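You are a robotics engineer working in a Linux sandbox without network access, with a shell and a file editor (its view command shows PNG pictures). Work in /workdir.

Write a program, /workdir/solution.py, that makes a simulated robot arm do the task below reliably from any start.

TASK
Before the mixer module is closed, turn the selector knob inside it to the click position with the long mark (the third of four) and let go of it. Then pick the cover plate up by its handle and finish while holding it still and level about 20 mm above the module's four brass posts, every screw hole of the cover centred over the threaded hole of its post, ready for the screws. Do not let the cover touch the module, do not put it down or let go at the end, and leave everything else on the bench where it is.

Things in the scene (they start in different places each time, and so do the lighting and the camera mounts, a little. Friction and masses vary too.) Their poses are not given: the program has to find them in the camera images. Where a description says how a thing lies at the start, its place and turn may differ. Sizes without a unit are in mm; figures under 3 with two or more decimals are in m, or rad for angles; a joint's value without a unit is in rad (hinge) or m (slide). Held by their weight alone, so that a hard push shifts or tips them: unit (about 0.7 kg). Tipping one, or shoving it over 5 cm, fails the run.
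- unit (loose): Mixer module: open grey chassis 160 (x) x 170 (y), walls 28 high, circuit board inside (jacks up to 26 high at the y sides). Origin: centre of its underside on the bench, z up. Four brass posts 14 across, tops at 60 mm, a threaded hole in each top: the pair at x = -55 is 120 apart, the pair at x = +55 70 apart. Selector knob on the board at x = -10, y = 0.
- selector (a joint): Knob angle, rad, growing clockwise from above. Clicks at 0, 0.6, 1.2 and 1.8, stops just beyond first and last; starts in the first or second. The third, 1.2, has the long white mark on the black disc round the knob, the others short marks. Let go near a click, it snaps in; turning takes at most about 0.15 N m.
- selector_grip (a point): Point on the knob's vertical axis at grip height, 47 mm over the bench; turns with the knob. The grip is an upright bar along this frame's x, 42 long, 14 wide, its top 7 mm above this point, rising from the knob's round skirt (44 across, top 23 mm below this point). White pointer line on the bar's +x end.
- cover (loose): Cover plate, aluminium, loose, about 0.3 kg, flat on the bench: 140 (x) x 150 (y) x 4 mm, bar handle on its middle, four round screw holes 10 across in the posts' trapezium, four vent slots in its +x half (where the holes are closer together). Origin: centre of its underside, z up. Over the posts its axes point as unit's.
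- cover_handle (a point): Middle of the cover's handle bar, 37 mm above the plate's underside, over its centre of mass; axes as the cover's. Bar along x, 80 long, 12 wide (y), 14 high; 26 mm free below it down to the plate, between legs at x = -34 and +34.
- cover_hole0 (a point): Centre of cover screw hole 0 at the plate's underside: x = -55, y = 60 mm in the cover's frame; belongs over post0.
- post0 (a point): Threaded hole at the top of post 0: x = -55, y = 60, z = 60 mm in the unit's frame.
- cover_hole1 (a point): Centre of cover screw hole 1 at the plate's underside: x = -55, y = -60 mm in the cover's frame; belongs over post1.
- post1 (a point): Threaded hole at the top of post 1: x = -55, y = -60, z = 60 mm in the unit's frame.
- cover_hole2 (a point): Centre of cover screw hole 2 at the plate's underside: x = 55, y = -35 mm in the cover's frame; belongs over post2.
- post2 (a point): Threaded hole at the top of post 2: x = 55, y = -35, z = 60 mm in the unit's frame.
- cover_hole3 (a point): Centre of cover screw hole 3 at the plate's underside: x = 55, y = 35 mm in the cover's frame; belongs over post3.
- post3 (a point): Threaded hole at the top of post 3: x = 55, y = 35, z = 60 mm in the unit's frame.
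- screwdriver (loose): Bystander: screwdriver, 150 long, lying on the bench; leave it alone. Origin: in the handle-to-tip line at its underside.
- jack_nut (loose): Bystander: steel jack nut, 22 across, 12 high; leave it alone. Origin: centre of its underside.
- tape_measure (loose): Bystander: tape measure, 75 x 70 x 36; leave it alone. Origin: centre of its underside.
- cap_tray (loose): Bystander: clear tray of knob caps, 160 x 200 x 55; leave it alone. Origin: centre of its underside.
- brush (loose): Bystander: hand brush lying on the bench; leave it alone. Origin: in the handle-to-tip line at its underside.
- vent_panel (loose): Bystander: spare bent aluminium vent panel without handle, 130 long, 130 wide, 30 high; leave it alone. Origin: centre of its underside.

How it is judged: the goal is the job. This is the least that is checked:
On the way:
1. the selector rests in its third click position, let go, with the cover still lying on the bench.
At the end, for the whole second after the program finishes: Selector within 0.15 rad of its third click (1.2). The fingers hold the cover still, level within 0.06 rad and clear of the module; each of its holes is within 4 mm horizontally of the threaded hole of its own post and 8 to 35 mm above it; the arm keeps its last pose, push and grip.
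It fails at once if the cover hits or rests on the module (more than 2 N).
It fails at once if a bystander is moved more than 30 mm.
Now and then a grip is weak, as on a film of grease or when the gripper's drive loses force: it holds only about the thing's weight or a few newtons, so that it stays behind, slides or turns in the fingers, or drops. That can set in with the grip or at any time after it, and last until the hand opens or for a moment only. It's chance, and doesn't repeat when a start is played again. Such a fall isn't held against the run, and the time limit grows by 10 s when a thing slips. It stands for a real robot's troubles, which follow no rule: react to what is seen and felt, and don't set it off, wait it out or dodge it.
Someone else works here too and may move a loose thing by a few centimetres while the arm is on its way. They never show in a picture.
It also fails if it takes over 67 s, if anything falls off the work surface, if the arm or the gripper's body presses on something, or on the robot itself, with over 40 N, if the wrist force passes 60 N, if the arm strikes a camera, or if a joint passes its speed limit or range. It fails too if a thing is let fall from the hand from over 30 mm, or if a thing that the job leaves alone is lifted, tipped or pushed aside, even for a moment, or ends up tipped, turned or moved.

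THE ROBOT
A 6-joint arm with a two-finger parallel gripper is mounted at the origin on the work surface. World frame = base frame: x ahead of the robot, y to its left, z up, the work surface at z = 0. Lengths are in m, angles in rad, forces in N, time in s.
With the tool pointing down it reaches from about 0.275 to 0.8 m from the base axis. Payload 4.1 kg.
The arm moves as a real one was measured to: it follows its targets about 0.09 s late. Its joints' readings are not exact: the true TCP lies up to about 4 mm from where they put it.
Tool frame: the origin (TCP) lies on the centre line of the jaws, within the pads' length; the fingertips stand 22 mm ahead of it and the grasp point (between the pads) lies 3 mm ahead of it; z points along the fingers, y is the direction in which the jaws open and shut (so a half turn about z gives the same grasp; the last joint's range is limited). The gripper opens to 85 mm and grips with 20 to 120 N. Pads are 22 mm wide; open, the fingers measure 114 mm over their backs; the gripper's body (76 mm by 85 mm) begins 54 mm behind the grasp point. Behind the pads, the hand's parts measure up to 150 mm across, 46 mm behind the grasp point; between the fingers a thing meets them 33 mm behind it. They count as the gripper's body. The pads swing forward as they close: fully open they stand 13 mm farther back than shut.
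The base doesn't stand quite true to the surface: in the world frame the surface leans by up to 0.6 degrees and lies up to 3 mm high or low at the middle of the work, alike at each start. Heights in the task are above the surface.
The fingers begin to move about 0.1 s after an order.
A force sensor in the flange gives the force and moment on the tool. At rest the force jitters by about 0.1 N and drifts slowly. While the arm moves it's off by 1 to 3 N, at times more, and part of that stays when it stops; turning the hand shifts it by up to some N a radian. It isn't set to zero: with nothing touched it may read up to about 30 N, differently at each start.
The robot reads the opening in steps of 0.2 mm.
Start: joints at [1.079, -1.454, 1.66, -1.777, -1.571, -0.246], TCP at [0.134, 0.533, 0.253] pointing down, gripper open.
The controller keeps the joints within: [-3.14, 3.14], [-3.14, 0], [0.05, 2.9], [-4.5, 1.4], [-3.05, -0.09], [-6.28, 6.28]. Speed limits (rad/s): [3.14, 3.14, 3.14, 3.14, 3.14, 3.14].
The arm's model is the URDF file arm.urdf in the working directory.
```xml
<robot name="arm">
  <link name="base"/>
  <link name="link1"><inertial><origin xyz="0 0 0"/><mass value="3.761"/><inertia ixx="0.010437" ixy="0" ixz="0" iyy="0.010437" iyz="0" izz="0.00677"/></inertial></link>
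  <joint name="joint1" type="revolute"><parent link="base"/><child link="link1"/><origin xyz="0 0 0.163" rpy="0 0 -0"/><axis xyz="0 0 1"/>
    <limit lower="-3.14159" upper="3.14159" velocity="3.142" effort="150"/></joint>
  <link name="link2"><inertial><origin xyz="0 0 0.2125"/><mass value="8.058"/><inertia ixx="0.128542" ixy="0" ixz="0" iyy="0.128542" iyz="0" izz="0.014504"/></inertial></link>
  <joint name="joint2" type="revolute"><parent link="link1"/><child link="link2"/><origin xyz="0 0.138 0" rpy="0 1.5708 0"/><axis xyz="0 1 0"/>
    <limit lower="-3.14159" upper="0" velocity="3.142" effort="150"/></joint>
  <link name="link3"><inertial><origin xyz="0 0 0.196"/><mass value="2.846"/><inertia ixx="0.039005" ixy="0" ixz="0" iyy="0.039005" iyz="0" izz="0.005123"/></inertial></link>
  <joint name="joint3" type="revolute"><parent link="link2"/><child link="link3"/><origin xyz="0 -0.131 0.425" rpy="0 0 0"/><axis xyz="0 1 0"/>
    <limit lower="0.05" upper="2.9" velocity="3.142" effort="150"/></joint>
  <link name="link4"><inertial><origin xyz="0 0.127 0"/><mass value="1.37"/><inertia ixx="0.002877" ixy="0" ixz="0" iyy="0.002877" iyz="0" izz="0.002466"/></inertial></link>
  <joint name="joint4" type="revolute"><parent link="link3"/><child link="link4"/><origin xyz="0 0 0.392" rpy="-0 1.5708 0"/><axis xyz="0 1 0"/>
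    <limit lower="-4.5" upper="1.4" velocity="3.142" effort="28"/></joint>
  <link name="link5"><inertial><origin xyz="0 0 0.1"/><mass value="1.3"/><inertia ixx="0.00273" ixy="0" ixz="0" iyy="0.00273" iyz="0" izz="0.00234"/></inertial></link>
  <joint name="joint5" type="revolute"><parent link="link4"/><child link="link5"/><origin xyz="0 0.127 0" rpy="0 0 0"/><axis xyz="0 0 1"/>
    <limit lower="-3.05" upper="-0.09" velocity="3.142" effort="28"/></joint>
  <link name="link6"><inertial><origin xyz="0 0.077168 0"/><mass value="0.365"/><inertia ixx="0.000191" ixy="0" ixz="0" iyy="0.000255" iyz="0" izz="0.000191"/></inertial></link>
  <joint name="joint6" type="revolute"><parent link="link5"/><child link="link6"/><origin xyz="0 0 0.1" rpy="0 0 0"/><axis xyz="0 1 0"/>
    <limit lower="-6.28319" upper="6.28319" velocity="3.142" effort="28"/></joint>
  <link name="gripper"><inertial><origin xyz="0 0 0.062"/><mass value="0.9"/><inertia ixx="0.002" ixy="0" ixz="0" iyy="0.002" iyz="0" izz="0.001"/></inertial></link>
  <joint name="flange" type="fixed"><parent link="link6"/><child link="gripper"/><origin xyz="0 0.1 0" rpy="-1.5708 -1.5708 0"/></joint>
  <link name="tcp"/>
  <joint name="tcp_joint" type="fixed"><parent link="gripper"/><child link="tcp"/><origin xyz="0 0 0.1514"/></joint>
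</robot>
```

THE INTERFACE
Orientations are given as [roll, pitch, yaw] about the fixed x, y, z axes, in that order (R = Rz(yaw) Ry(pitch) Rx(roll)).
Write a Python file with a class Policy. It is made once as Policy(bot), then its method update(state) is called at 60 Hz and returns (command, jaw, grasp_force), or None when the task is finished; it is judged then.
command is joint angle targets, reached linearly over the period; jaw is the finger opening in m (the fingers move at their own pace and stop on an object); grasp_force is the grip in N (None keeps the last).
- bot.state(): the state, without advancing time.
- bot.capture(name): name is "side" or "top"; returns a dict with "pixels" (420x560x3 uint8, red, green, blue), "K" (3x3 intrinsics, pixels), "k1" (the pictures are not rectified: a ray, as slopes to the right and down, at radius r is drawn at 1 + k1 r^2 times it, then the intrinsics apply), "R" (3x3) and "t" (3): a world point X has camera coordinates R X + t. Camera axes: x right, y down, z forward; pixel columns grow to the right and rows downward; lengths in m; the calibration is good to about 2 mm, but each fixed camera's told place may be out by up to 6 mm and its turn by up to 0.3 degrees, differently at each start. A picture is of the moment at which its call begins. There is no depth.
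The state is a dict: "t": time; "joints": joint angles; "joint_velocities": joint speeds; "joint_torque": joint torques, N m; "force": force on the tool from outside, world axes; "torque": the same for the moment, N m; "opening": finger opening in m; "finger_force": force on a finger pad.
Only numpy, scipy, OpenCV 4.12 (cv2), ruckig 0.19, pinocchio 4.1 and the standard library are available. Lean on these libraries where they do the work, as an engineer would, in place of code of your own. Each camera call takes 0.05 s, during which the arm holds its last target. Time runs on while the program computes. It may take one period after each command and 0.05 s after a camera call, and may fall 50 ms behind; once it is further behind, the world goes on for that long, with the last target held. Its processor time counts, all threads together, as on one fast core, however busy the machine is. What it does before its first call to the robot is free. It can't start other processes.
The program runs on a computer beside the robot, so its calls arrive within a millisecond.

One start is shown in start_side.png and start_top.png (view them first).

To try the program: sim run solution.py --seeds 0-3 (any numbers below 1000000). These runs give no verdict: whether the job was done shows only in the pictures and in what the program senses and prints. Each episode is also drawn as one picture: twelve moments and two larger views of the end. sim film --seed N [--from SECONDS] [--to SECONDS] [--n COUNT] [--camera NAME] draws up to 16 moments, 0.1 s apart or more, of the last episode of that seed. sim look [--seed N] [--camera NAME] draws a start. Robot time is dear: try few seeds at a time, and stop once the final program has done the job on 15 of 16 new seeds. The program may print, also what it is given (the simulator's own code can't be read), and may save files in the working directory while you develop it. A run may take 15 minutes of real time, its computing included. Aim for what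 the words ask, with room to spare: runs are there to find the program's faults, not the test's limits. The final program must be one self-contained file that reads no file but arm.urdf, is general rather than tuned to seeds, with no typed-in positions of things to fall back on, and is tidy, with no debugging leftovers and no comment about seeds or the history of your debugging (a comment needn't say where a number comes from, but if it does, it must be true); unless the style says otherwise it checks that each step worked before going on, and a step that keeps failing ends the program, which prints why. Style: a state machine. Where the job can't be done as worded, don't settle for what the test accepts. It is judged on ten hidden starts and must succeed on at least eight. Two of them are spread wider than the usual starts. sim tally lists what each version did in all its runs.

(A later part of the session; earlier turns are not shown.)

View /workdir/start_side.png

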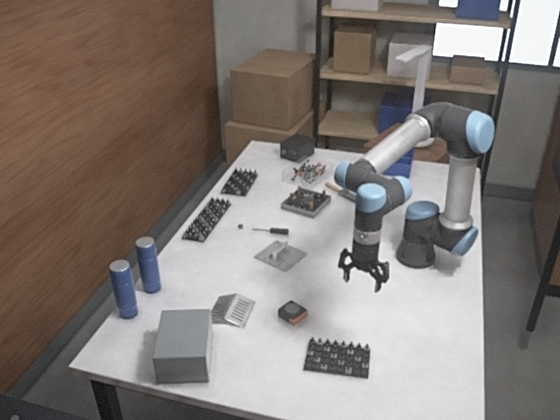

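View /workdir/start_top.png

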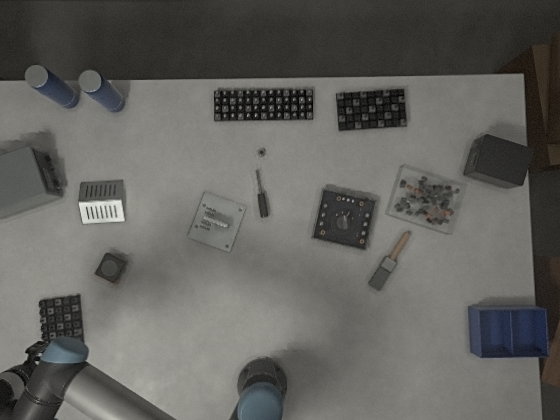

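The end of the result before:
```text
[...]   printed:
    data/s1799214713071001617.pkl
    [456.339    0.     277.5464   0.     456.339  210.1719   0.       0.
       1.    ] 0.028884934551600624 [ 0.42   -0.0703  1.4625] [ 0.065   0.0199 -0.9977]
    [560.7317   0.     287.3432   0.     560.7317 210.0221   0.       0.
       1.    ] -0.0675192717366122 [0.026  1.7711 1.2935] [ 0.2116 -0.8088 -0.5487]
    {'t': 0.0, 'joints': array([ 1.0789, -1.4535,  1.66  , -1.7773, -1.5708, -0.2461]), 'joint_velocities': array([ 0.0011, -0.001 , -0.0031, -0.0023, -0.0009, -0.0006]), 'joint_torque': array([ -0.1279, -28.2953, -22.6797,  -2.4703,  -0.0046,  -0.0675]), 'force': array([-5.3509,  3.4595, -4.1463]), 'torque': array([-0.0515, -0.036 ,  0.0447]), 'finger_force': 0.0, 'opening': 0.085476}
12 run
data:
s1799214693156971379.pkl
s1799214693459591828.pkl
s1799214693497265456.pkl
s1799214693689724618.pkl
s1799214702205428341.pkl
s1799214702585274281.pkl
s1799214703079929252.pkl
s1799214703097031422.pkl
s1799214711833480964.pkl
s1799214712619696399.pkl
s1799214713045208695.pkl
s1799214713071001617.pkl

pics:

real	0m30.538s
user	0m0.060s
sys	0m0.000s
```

```bash
cd /workdir/data; i=0; for n in 3459591828 3156971379 3689724618 3497265456 3097031422 2205428341 2585274281 3079929252 1833480964 2619696399 3045208695 3071001617; do mv s*$n.pkl start$i.pkl; i=$((i+1)); done; cd ..; python3 -c "
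import cv2,pickle,numpy as np
T=[];S=[]
for i in range(12):
    d=pickle.load(open(f'data/start{i}.pkl','rb'))
    a=np.array([c['pixels'] for c in d['top']],float);print(a.std(0,ddof=1).mean(), a.mean())
    T.append(cv2.resize(a.mean(0)[80:340,100:480,::-1].astype('u1'),None,fx=1.7,fy=1.7,interpolation=cv2.INTER_CUBIC))
    a=np.array([c['pixels'] for c in d['side']],float)
    S.append(cv2.resize(a.mean(0)[130:330,170:420,::-1].astype('u1'),None,fx=2.4,fy=2.4,interpolation=cv2.INTER_CUBIC))
cv2.imwrite('/tmp/T.png',np.vstack([np.hstack(T[i:i+3]) for i in range(0,12,3)]))
cv2.imwrite('/tmp/S.png',np.vstack([np.hstack(S[i:i+3]) for i in range(0,12,3)]))
"
```

View /tmp/T.png

View /tmp/S.png

```text
1.5397112181354493 102.44988555839002
1.5924481674593312 102.33574723639455
1.6098911674585081 95.74484197845806
1.5563648553493348 98.01051197562359
1.6171910404525696 96.53940653344671
1.638018354939872 94.81455746882087
1.636543714827026 94.50817637471656
1.538989386291229 98.94366815476191
1.8338271091876726 89.2258630952381
1.5753881546197481 97.37757086167801
1.582975570734844 96.3163601899093
1.5917344558462272 100.92799461451247
```

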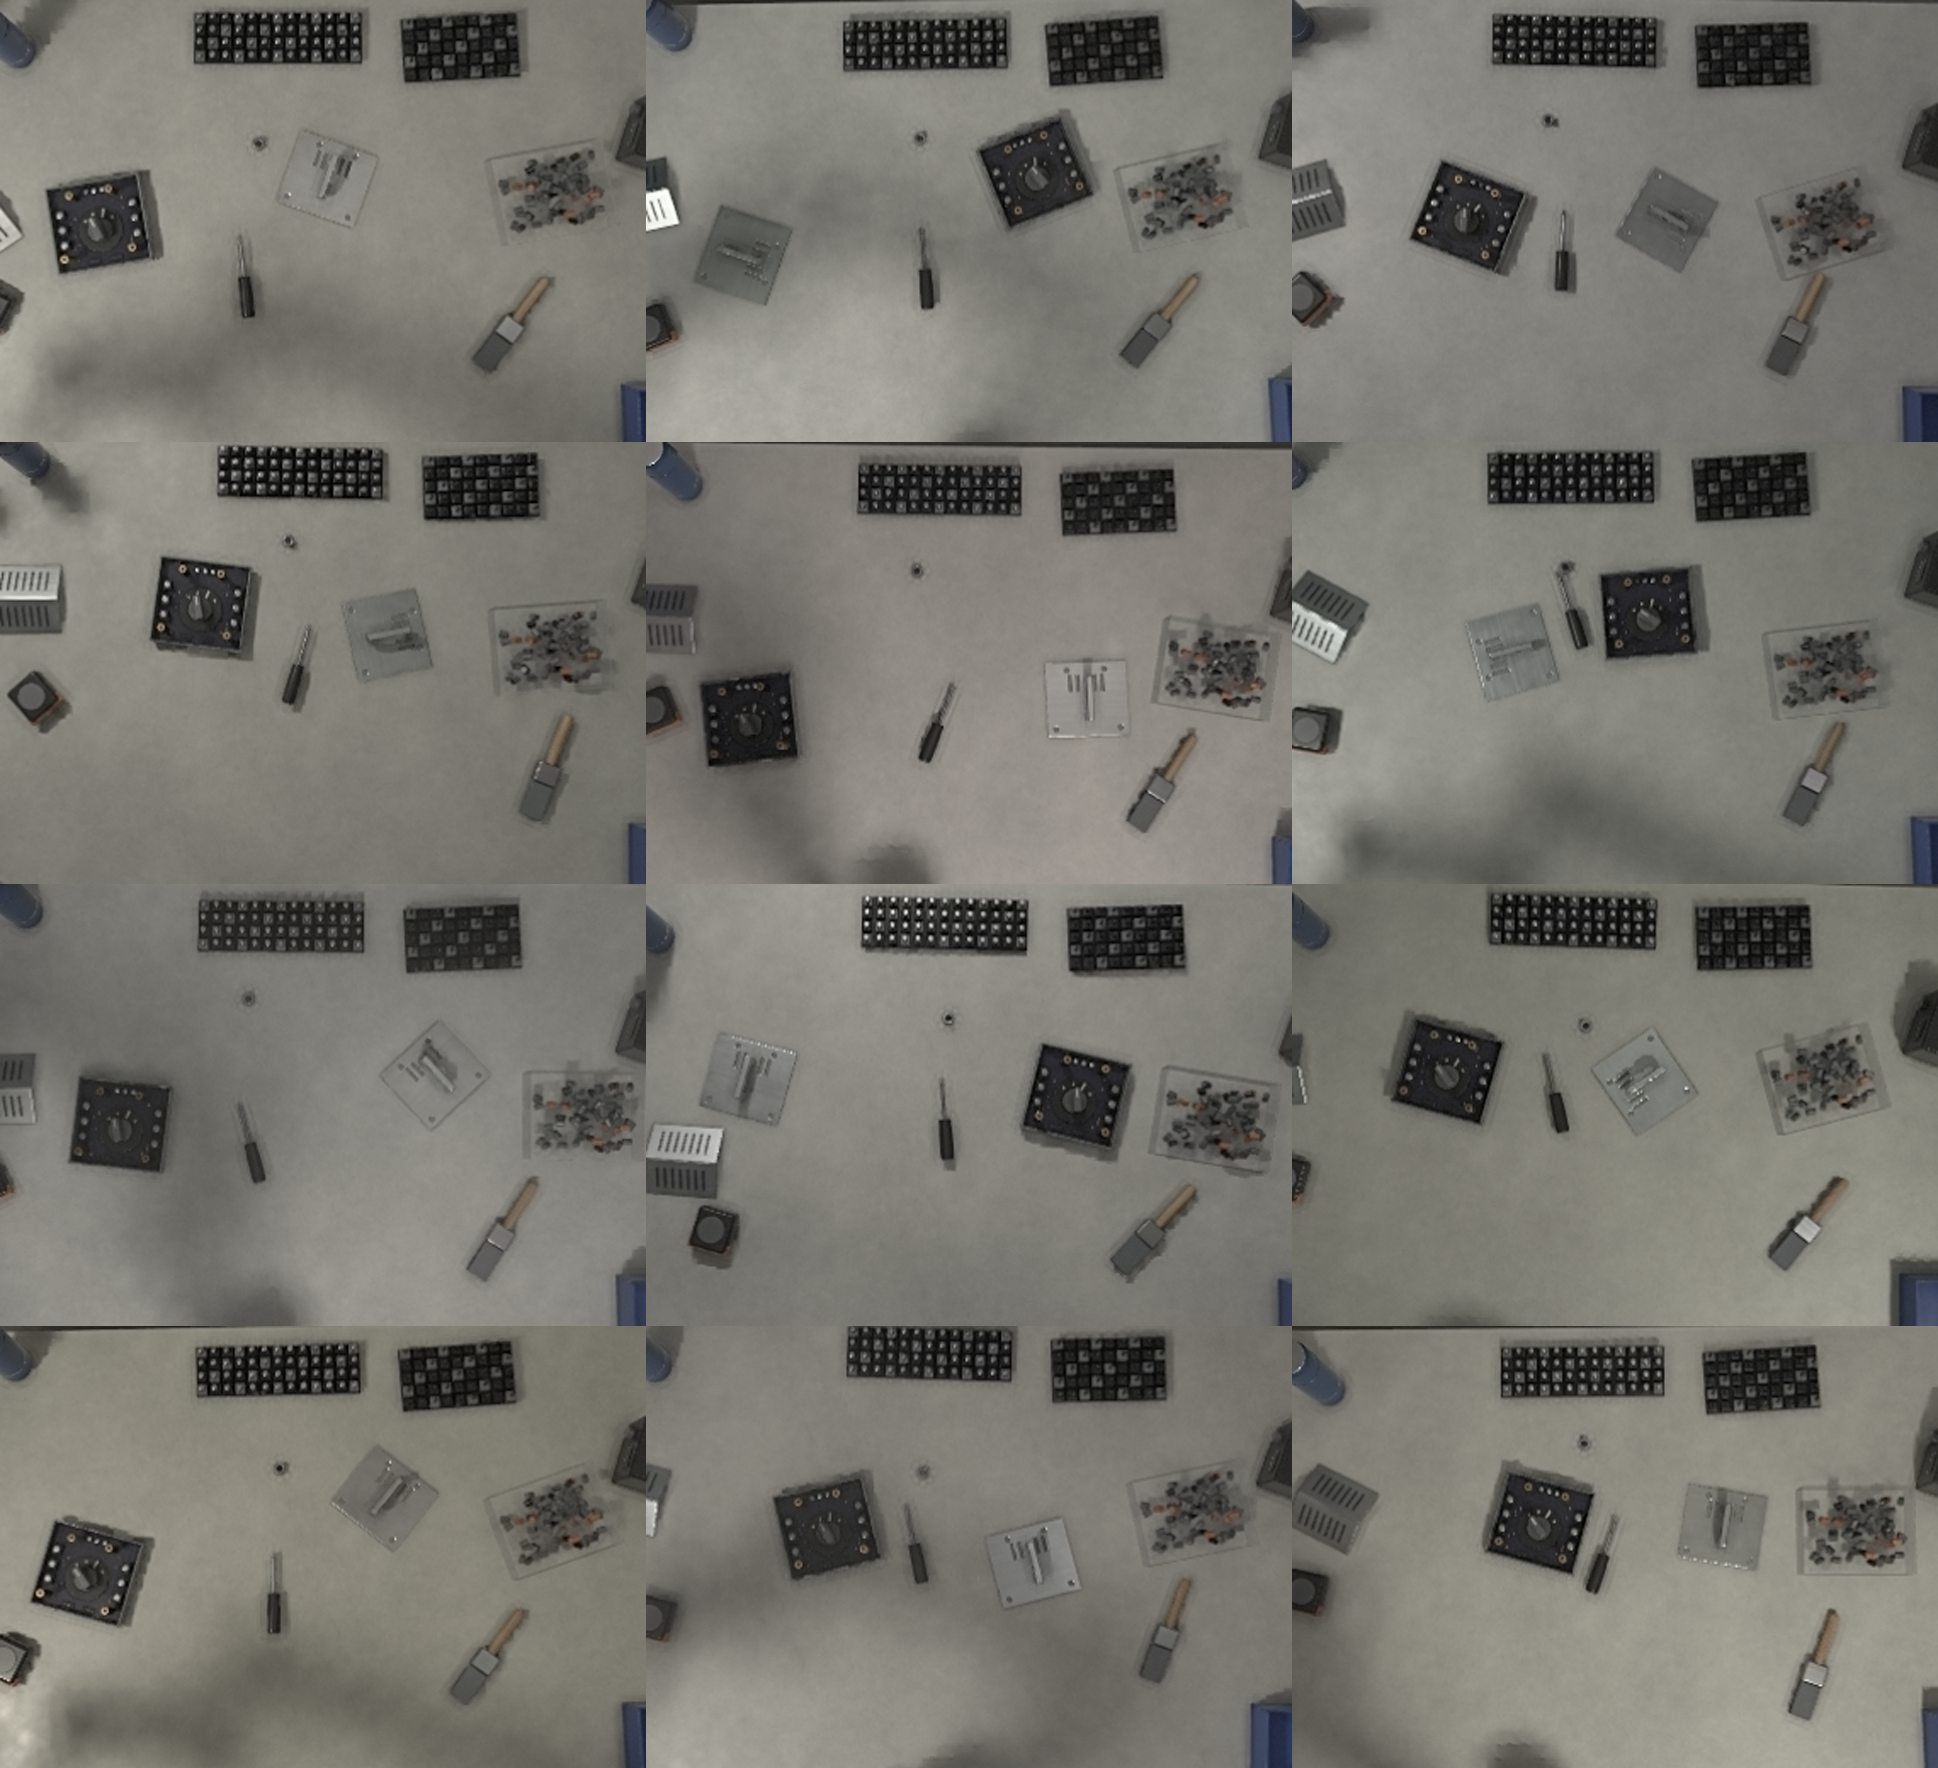

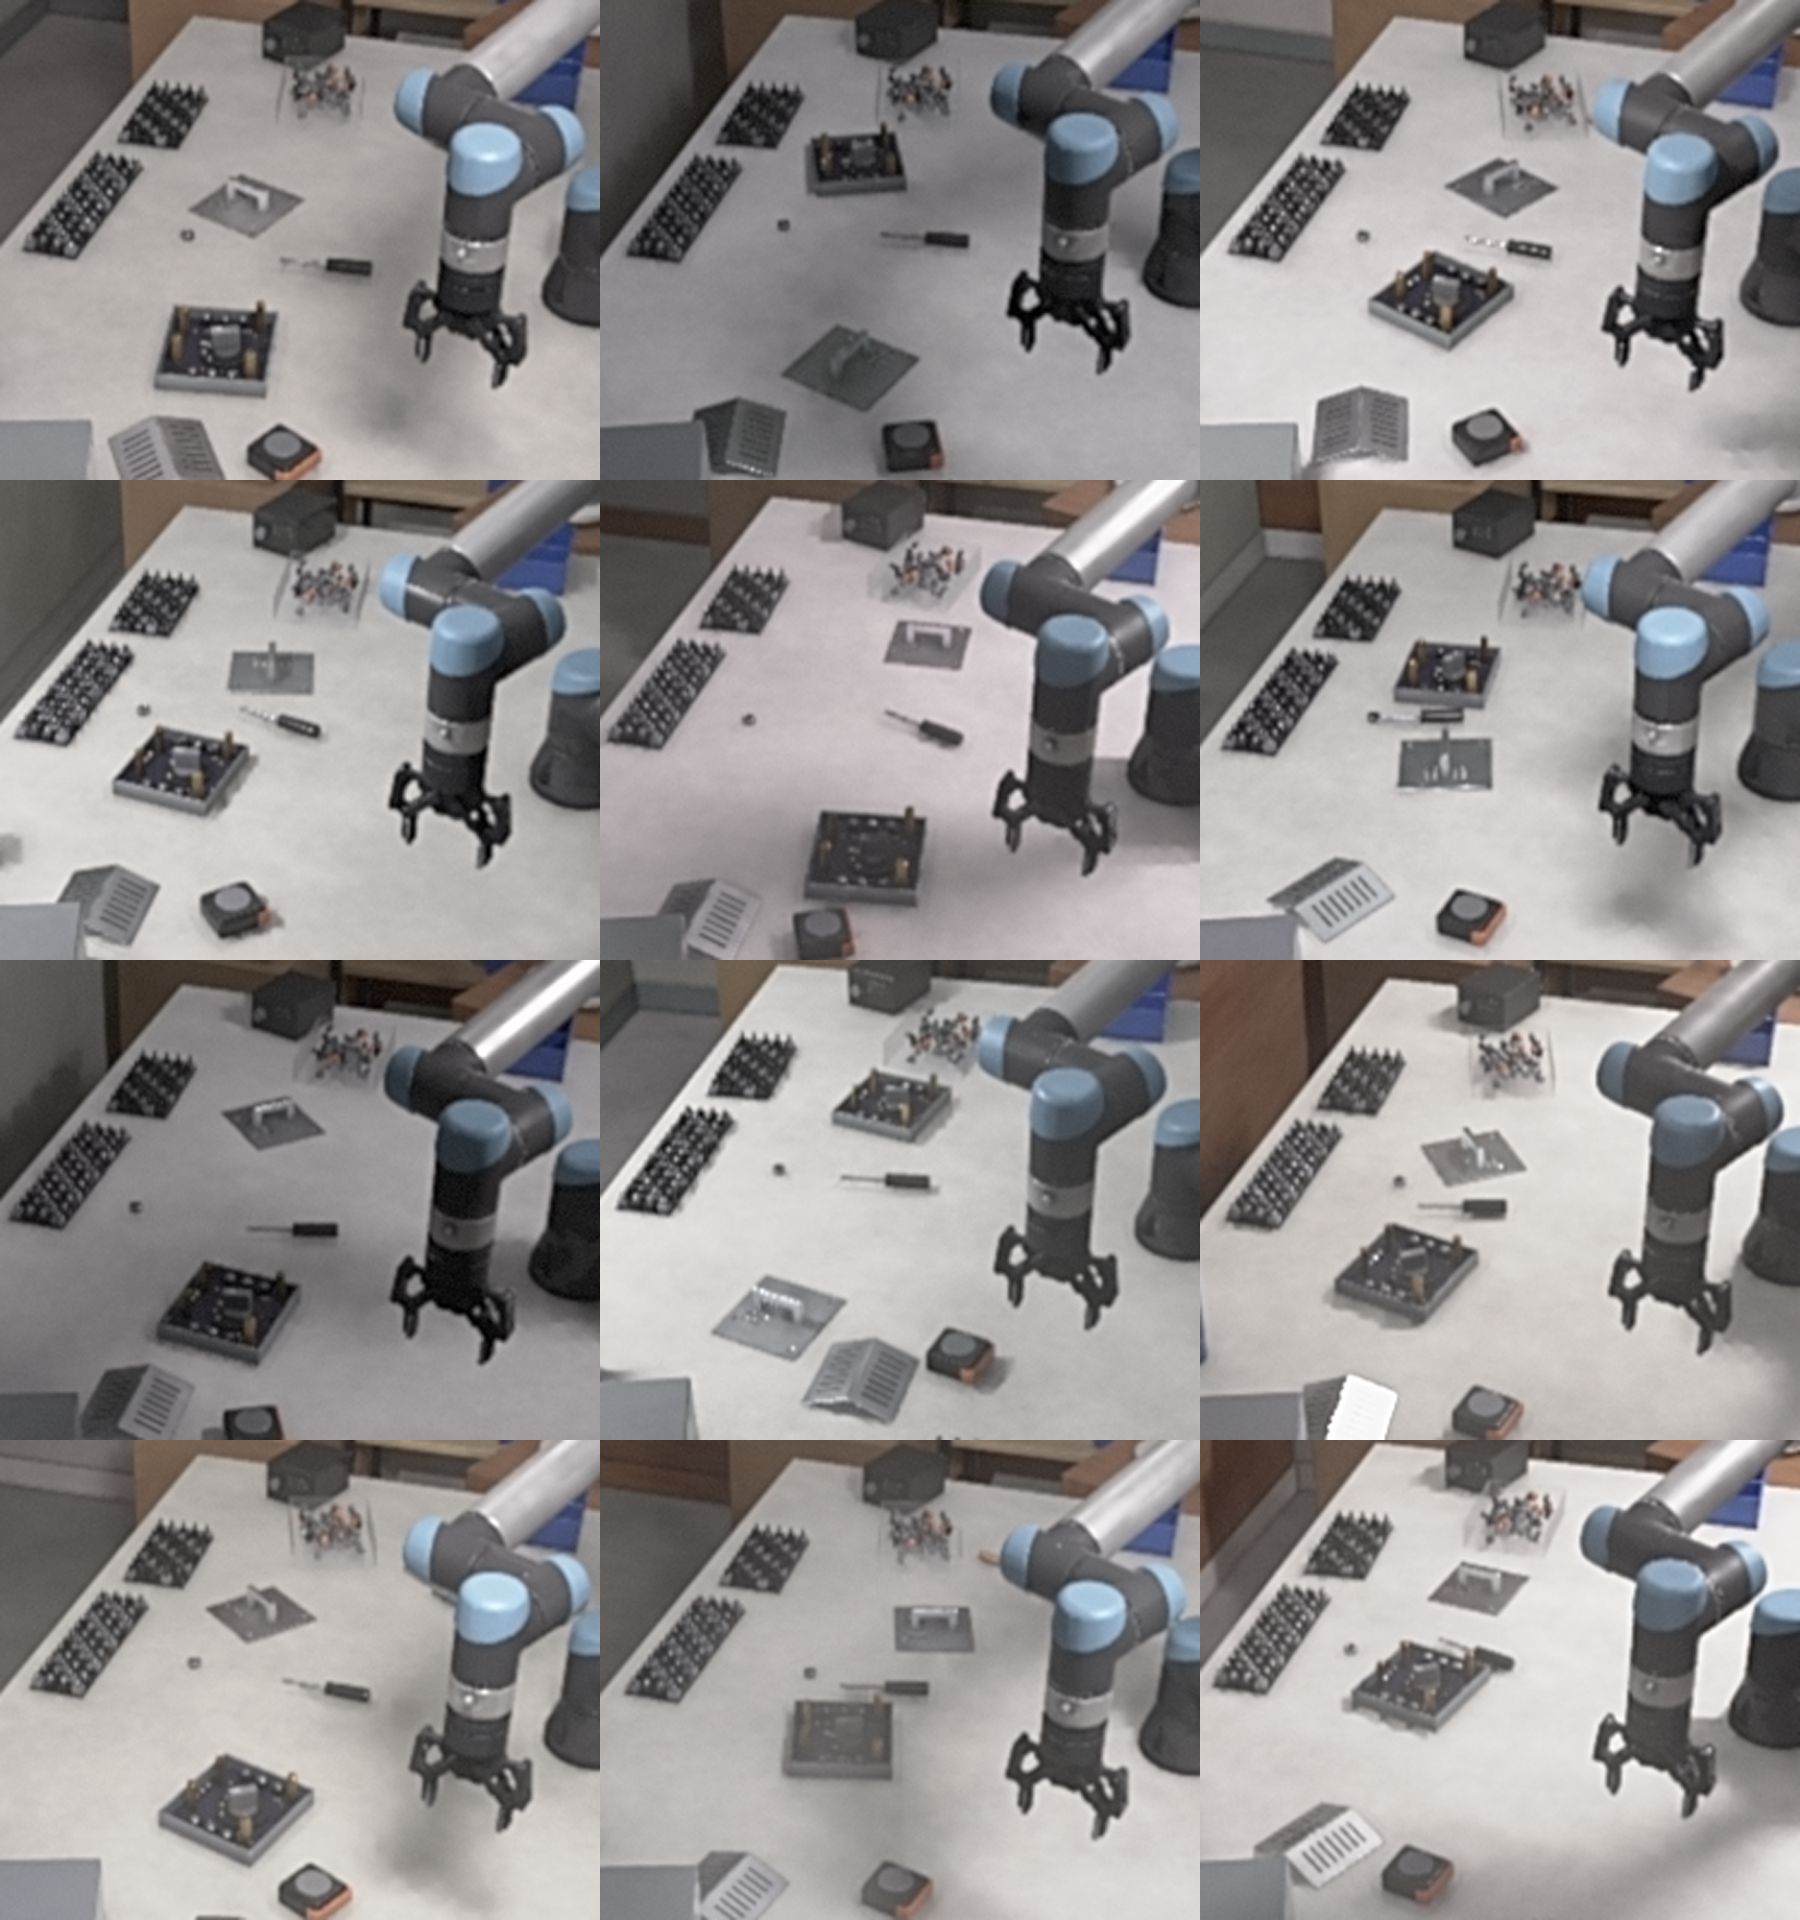

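```bash
cd /workdir; cat > dev/common.py <<'E'
import cv2,pickle,numpy as np
def load(i):
    d=pickle.load(open(f'data/start{i}.pkl','rb'))
    out={}
    for n in('top','side'):
        c=dict(d[n][0]); c['img']=np.mean([k['pixels'] for k in d[n]],0).astype('f4'); out[n]=c
    return out
def proj(c,X):
    p=X@np.array(c['R']).T+c['t']; s=p[...,:2]/p[...,2:]; s=s*(1+c['k1']*(s**2).sum(-1,keepdims=True)); K=np.array(c['K'])
    return s*[K[0,0],K[1,1]]+K[:2,2]
def back(c,uv,z):
    K=np.array(c['K']);d=(np.array(uv)-K[:2,2])/K[0,0];s=d
    for _ in range(5): s=d/(1+c['k1']*s@s)
    R=np.array(c['R']);o=-R.T@c['t'];r=R.T@np.r_[s,1];return o+r*(z-o[2])/r[2]
def patch(c,x,y,a,z,h=.11,res=.0005):
    g=np.arange(-h,h,res)+res/2;u,v=np.meshgrid(g,-g)
    X=np.stack([x+u*np.cos(a)-v*np.sin(a),y+u*np.sin(a)+v*np.cos(a),0*u+z],-1)
    m=proj(c,X).astype('f4');return cv2.remap(c['img'],m[...,0],m[...,1],cv2.INTER_CUBIC)
E
python3 -c "
import sys;sys.path.insert(0,'dev')
from common import *
U=[(98,224),(1036,172),(1470,216),(202,605),(749,719),(1650,613),(121,1125),(1077,1096),(1447,1071),(87,1573),(827,1526),(1540,1523)]
C=[(327,178),(743,255),(1667,220),(387,635),(1087,698),(1512,652),(436,1075),(749,1078),(1644,1081),(385,1498),(1033,1563),(1722,1526)]
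for nm,L,z in(('U',U,.03),('C',C,.004)):
  P=[]
  for i in range(12):
    c=load(i)['top'];u,v=L[i];p=back(c,(u%646/1.7+100,v%442/1.7+80),z);print(nm,i,p.round(3))
    a=patch(c,p[0],p[1],-np.pi/2,z,.115)
    a=a*2 if nm=='U' else (a-np.median(a))*3+128
    P.append(np.clip(a,0,255)[...,::-1].astype('u1'))
  cv2.imwrite(f'/tmp/{nm}.png',np.vstack([np.hstack(P[i:i+4]) for i in range(0,12,4)]))
"
```

View /tmp/U.png

View /tmp/C.png

```text
U 0 [0.517 0.306 0.03 ]
U 1 [ 0.602 -0.212  0.03 ]
U 2 [0.528 0.166 0.03 ]
U 3 [0.602 0.149 0.03 ]
U 4 [0.414 0.321 0.03 ]
U 5 [ 0.597 -0.164  0.03 ]
U 6 [0.48  0.263 0.03 ]
U 7 [ 0.538 -0.273  0.03 ]
U 8 [0.57  0.199 0.03 ]
U 9 [0.489 0.34  0.03 ]
U 10 [0.527 0.159 0.03 ]
U 11 [0.559 0.058 0.03 ]
C 0 [ 0.6   -0.11   0.004]
C 1 [0.461 0.337 0.004]
C 2 [ 0.528 -0.2    0.004]
C 3 [ 0.556 -0.196  0.004]
C 4 [ 0.46  -0.303  0.004]
C 5 [0.531 0.092 0.004]
C 6 [ 0.581 -0.315  0.004]
C 7 [0.556 0.333 0.004]
C 8 [ 0.563 -0.163  0.004]
C 9 [ 0.616 -0.215  0.004]
C 10 [ 0.468 -0.226  0.004]
C 11 [ 0.553 -0.283  0.004]
```

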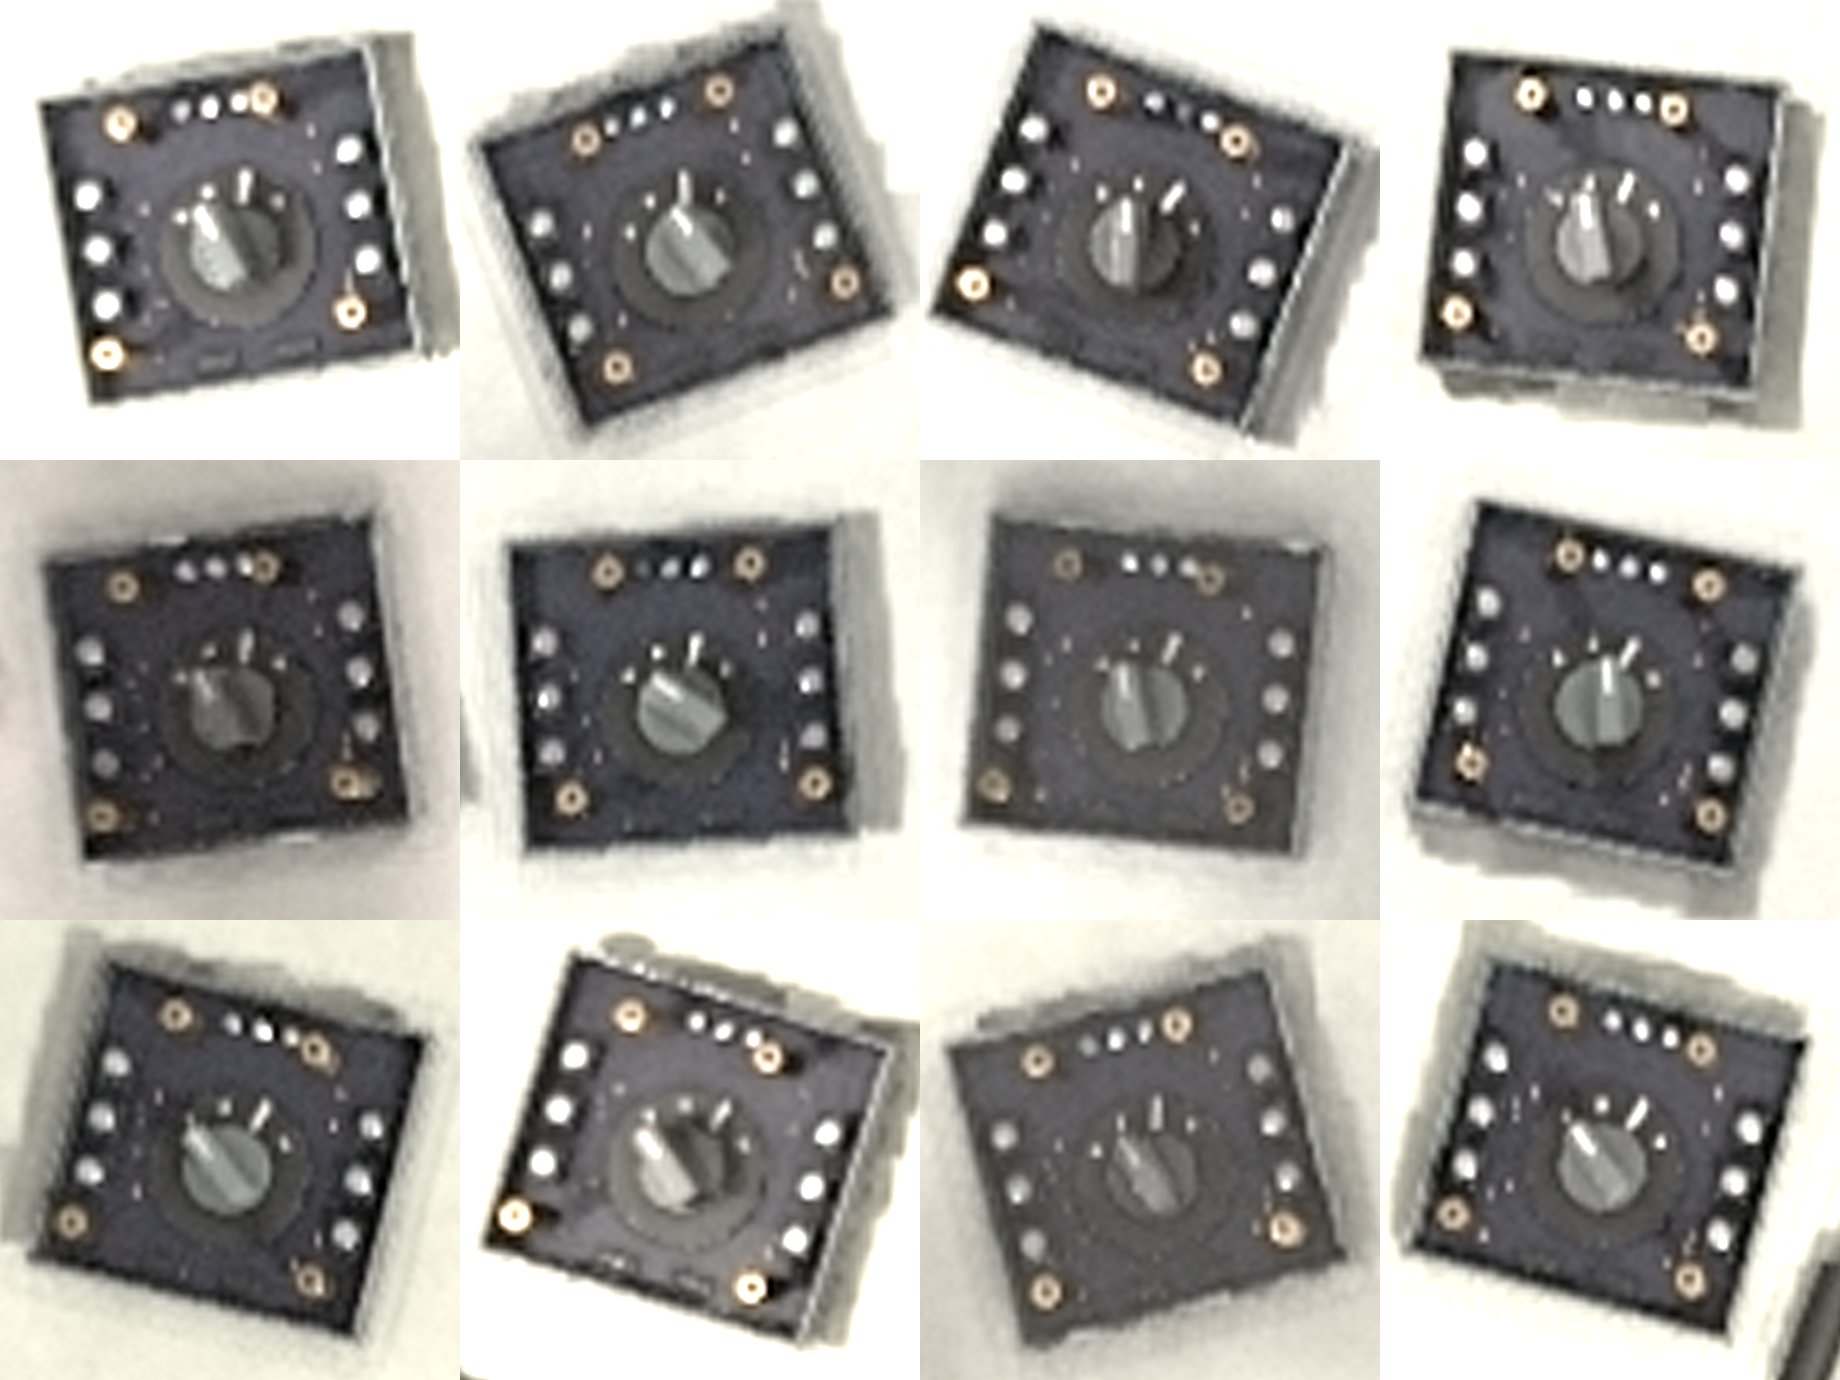

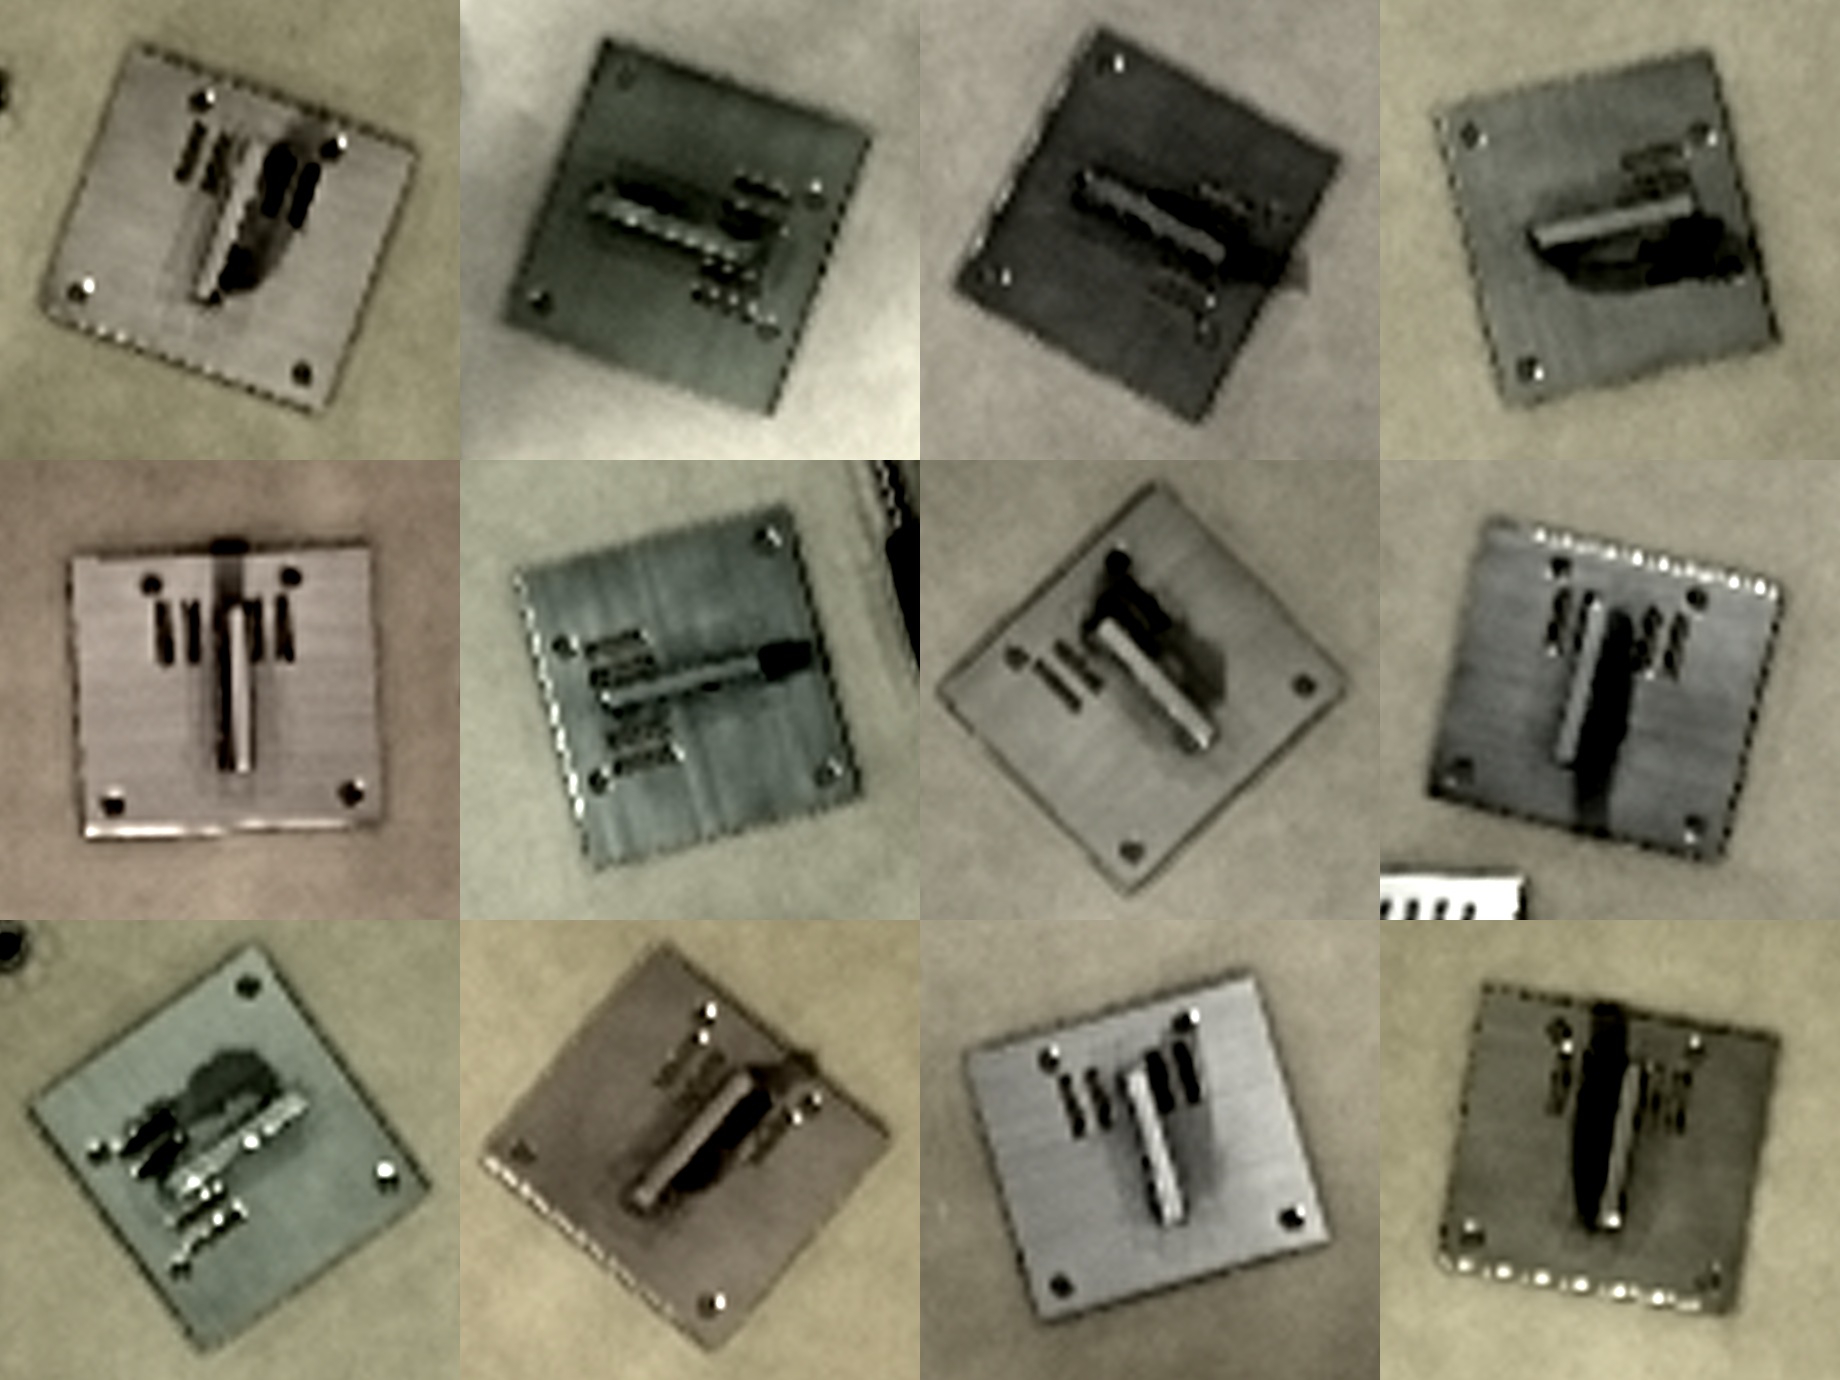

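```bash
cd /workdir; cat > dev/vis.py <<'E'
import itertools
import cv2
import numpy as np
import pinocchio as pin
from scipy import ndimage, optimize
from scipy.spatial.transform import Rotation

cv2.setNumThreads(1)

POSTS = np.array([[-55, 60], [-55, -60], [55, -35], [55, 35]]) * 1e-3
POST_TOP = 0.060
KNOB_AXIS = np.array([-0.010, 0.0])
KNOB_TOP = 0.054
PLATE_HALF = np.array([0.070, 0.075])
PLATE_TOP = 0.004
SLOTS = np.array([[x, y] for x in (20, 30, 40) for y in (-31, 31)]) * 1e-3
WORK_AREA = ((0.15, 0.90), (-0.62, 0.62))


def wrap(angle, period=2 * np.pi):
    return (angle + period / 2) % period - period / 2


def place(pose, points):
    """Points (n, 2) of a body at planar poses (..., 3), in the world: (..., n, 2)."""
    pose = np.asarray(pose)[..., None, :]
    c, s = np.cos(pose[..., 2]), np.sin(pose[..., 2])
    x, y = np.atleast_2d(points).T
    return np.stack([pose[..., 0] + c * x - s * y, pose[..., 1] + s * x + c * y], -1)


def at_height(xy, z):
    return np.concatenate([xy, np.broadcast_to(z, xy.shape[:-1])[..., None]], -1)


def grid(*axes):
    return np.stack(np.meshgrid(*axes, indexing="ij"), -1)


def span(half, step):
    n = round(half / step)
    return np.arange(-n, n + 1) * step


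def sample(image, cols_rows, interpolation=cv2.INTER_LINEAR):
    shape = cols_rows.shape[:-1]
    flat = cols_rows.reshape(-1, 2).astype(np.float32)
    padded = np.concatenate([flat, np.zeros((-len(flat) % 256, 2), np.float32)]).reshape(-1, 256, 2)
    values = cv2.remap(image, padded, None, interpolation, borderMode=cv2.BORDER_REPLICATE)
    return values.reshape(-1, *image.shape[2:])[:len(flat)].reshape(shape + image.shape[2:])


def blur(image, sigma):
    return cv2.GaussianBlur(image, (0, 0), sigma)


class View:
    def __init__(self, shots):
        shot = shots[0]
        self.K, self.R, self.t = (np.array(shot[key], float) for key in "KRt")
        self.k1 = shot["k1"]
        self.eye = -self.R.T @ self.t
        self.rgb = np.mean([s["pixels"] for s in shots], 0, dtype=np.float32)
        self.grey = self.rgb.mean(2)
        self.log = np.log(self.rgb + 10)

    def project(self, points):
        p = points @ self.R.T + self.t
        slopes = p[..., :2] / p[..., 2:]
        slopes *= 1 + self.k1 * (slopes ** 2).sum(-1, keepdims=True)
        return slopes * np.diag(self.K)[:2] + self.K[:2, 2]

    def read(self, image, xy, z):
        return sample(image, self.project(at_height(xy, z)), cv2.INTER_CUBIC)


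def work_grid(step):
    return grid(*(np.arange(lo, hi, step) for lo, hi in WORK_AREA))


def peaks(score, size, count):
    cells = np.argwhere(score == ndimage.maximum_filter(score, size))
    return [tuple(c) for c in cells[np.argsort(-score[tuple(cells.T)])[:count]]]


def best_pose(score, centre, reach, step, turn, turn_step):
    poses = centre + grid(span(reach, step), span(reach, step), span(turn, turn_step)).reshape(-1, 3)
    values = score(poses)
    return poses[values.argmax()], values.max()


def post_centres(view, pose):
    """Where the dark threaded holes lie inside their brass rings, and how clearly each shows."""
    step = 0.0005
    radius = np.linalg.norm(grid(span(0.006, step), span(0.006, step)), axis=-1)
    inside = (radius <= 0.006).astype(np.float32)
    ring = np.exp(-0.5 * ((radius - 0.0048) / 0.002) ** 2).astype(np.float32)
    offsets = grid(span(0.010, step), span(0.010, step))
    found, quality = [], []
    for post in place(pose, POSTS):
        patch = view.read(view.rgb[..., 0].copy(), post + offsets, POST_TOP)
        match = cv2.matchTemplate(patch, ring, cv2.TM_CCOEFF_NORMED, mask=inside)
        cell = np.array(np.unravel_index(match.argmax(), match.shape))
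        found.append(post + (cell - len(match) // 2) * step)
        quality.append(match.max())
    return np.array(found), np.array(quality)


def find_unit(view):
    cells = work_grid(0.005)
    grey = view.read(view.grey, cells, 0.028)
    dark = (grey < 0.6 * np.median(grey)).astype(np.float32)
    dark = blur(dark, 9)
    warmth = view.log[..., 0] - view.log[..., 2]
    brass = blur(warmth, 1.3) - blur(warmth, 5)

    def score(poses):
        values = sample(brass, view.project(at_height(place(poses, POSTS), POST_TOP)))
        return values.min(-1) + values.mean(-1)

    guesses = [best_pose(score, np.r_[cells[c], 0], 0.024, 0.004, np.pi, 0.07) for c in peaks(dark, 15, 8) if dark[c] > 0.5]
    print([round(float(g[1]),2) for g in guesses],end=' ')
    pose, _ = max(guesses, key=lambda g: g[1])
    pose, strength = best_pose(score, pose, 0.004, 0.001, 0.06, 0.01)
    centres, quality = post_centres(view, pose)
    fit = optimize.least_squares(lambda p: (place(p, POSTS) - centres).ravel() * 1e3, pose, loss="soft_l1", f_scale=0.5)
    print(round(float(strength),2), quality.round(2), np.abs(fit.fun).max().round(2), ((fit.x-pose)*1e3).round(1))
    return fit.x


def knob_heading(view, unit):
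    angles = span(1.5, 0.02)
    poses = np.c_[np.tile(place(unit, KNOB_AXIS), (len(angles), 1)), unit[2] + angles]
    line = np.c_[np.arange(0.006, 0.019, 0.001), np.zeros(13)]
    def along(offset):
        return view.read(view.grey, place(poses, line + [0, offset]), KNOB_TOP)
    ridge = (along(0) - np.maximum(along(0.0045), along(-0.0045))).mean(1)
    return angles[ridge.argmax()], ridge.max(), angles, ridge


def plate_candidates(view, z, count):
    """Poses, up to a quarter turn, at which four straight edges form the plate's outline."""
    step = 0.0025
    cells = work_grid(step)
    flat = blur(view.read(view.log, cells, z), 0.7)
    d0, d1 = (cv2.Sobel(flat, cv2.CV_32F, *order, scale=1 / 8) for order in ((0, 1), (1, 0)))
    a, b, c = (d0 * d0).sum(2), (d1 * d1).sum(2), (d0 * d1).sum(2)
    norm = a + b + 0.02 ** 2
    cos2, sin2 = (a - b) / norm, 2 * c / norm
    cos2, sin2 = (cv2.resize(blur(m, 1.0), None, fx=0.5, fy=0.5, interpolation=cv2.INTER_NEAREST) for m in (cos2, sin2))
    cells, step = cells[::2, ::2], 2 * step
    half = PLATE_HALF.mean()
    side = np.c_[np.full(14, half), np.linspace(-0.065, 0.065, 14)]
    yaws = np.arange(0, np.pi / 2, np.pi / 48)
    pad = 25
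    scores = []
    for yaw in yaws:
        facing = np.pad(cos2 * np.float32(np.cos(2 * yaw)) + sin2 * np.float32(np.sin(2 * yaw)), pad)
        sides = []
        for k in range(4):
            shifts = np.rint(place([0, 0, yaw + k * np.pi / 2], side) / step).astype(int) + pad
            sides.append((-1) ** k * sum(facing[i:i + cos2.shape[0], j:j + cos2.shape[1]] for i, j in shifts) / len(side))
        scores.append(np.mean(sides, 0) + np.min(sides, 0))
    scores = np.array(scores)
    best = scores.max(0)
    return [(np.r_[cells[c], yaws[scores[:, c[0], c[1]].argmax()]],best[c]) for c in peaks(best, 9, count)]
E
cat > dev/t1.py <<'E'
import sys,time;sys.path.insert(0,'dev')
from vis import *
import pickle
np.set_printoptions(precision=3,suppress=True,linewidth=160)
for i in range(12):
    d=pickle.load(open(f'data/start{i}.pkl','rb'));v=View(d['top'][:3])
    t=time.time();u=find_unit(v);t1=time.time()
    k=knob_heading(v,u)
    c=plate_candidates(v,.004,4)
    print(i,u,'knob %.2f %.1f'%k[:2],'t %.2f %.2f'%(t1-t,time.time()-t1));print('    ',*[f'{p} {s:.2f}' for p,s in c])
E
python3 dev/t1.py
```

```text
[0.03, 0.02, 0.31, 0.08, 0.05] 0.34 [0.52 0.32 0.41 0.36] 4.24 [ 0.  -3.2  7.9]
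0 [0.519 0.296 0.178] knob 1.02 6.6 t 0.17 0.16
     [ 0.605 -0.11   1.244] 0.96 [0.515 0.54  0.589] 0.88 [0.515 0.33  0.262] 0.82 [0.52  0.3   0.131] 0.75
[0.02, 0.05, 0.02, 0.26] 0.27 [0.91 0.88 0.87 0.87] 0.49 [-0.1 -1.6  7.6]
1 [ 0.603 -0.21   0.358] knob 0.32 55.5 t 0.14 0.11
     [0.46  0.335 1.244] 1.14 [0.57  0.535 0.262] 0.95 [ 0.615 -0.23   0.262] 0.86 [ 0.6   -0.195  0.393] 0.86
[0.02, 0.02, 0.31, 0.03, 0.06, 0.11] 0.32 [0.66 0.55 0.92 0.83] 0.61 [ -0.1   3.2 -19.9]
2 [ 0.53   0.171 -0.35 ] knob 0.34 49.2 t 0.17 0.11
     [ 0.53  -0.2    1.047] 1.23 [0.53  0.165 1.244] 0.84 [0.55  0.485 0.393] 0.81 [0.54  0.19  1.309] 0.66
[0.01, 0.28, 0.02, 0.03] 0.3 [0.71 0.85 0.87 0.71] 0.22 [3.  3.7 5.2]
3 [ 0.606  0.154 -0.105] knob 0.34 66.3 t 0.13 0.11
     [0.61  0.485 0.065] 0.97 [ 0.56  -0.195  0.196] 0.81 [0.605 0.135 1.505] 0.79 [0.61  0.175 0.   ] 0.65
[0.27, 0.05, 0.01, 0.02] 0.27 [0.67 0.74 0.74 0.78] 0.34 [-0.7  3.9 -1.6]
4 [0.414 0.323 0.138] knob 0.34 31.2 t 0.13 0.10
     [ 0.46 -0.3   0.  ] 1.12 [0.605 0.505 1.44 ] 0.88 [0.415 0.31  0.131] 0.83 [0.415 0.345 0.131] 0.73
[0.02, 0.02, 0.29, 0.05] 0.29 [0.88 0.86 0.87 0.79] 0.33 [ 1.4  0.2 -8.3]
5 [ 0.598 -0.16   0.062] knob 0.94 44.0 t 0.13 0.11
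     [0.605 0.45  1.047] 1.00 [ 0.6  -0.16  0.  ] 0.91 [ 0.6  -0.19  0.  ] 0.73 [0.53  0.095 0.327] 0.67
[0.04, 0.02, 0.17, 0.01] 0.18 [0.58 0.77 0.82 0.81] 0.73 [-0.3  1.6 -2.7]
6 [ 0.483  0.267 -0.103] knob 0.32 35.7 t 0.13 0.11
     [0.48  0.255 1.505] 1.00 [0.545 0.495 0.065] 0.95 [ 0.585 -0.31   0.72 ] 0.94 [0.485 0.29  0.   ] 0.88
[0.02, 0.27, 0.01, 0.03, 0.11] 0.27 [0.8  0.89 0.77 0.79] 0.4 [ 0.5 -1.5 14.5]
7 [ 0.539 -0.271 -0.215] knob 0.30 62.0 t 0.16 0.12
     [0.4   0.445 1.44 ] 0.99 [ 0.545 -0.255  1.44 ] 0.92 [0.555 0.34  1.309] 0.81 [ 0.535 -0.295  1.44 ] 0.79
[0.04, 0.03, 0.26, 0.03, 0.01] 0.27 [0.77 0.74 0.87 0.74] 0.51 [ -0.2   0.  -10.2]
8 [ 0.572  0.2   -0.24 ] knob 0.90 33.0 t 0.15 0.12
     [ 0.565 -0.165  0.589] 0.96 [0.57  0.185 1.309] 0.84 [0.575 0.22  1.44 ] 0.82 [0.565 0.535 0.131] 0.80
[0.03, 0.02, 0.34, 0.06] 0.35 [0.44 0.4  0.48 0.36] 2.74 [ -0.   -3.5 -24.7]
9 [ 0.489  0.331 -0.315] knob 1.50 6.4 t 0.14 0.08
     [0.49  0.33  1.309] 0.91 [0.495 0.365 1.309] 0.85 [ 0.62  -0.215  0.785] 0.70 [0.38  0.5   1.178] 0.59
[0.02, 0.05, 0.22, 0.02] 0.22 [0.85 0.69 0.8  0.71] 0.46 [ -0.5   0.4 -21.6]
10 [0.524 0.16  0.258] knob 0.34 31.1 t 0.14 0.12
     [ 0.47  -0.225  0.262] 1.33 [0.53  0.145 0.262] 0.86 [0.575 0.535 1.309] 0.85 [0.52  0.185 0.262] 0.75
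[0.04, 0.25, 0.02, 0.02] 0.26 [0.87 0.86 0.82 0.87] 0.29 [-1.1  0.4 -2.1]
11 [ 0.562  0.059 -0.272] knob 0.88 65.5 t 0.13 0.12
     [0.57  0.08  1.309] 1.00 [0.595 0.46  1.178] 0.95 [0.56  0.045 1.309] 0.92 [ 0.55 -0.28  1.44] 0.88
```

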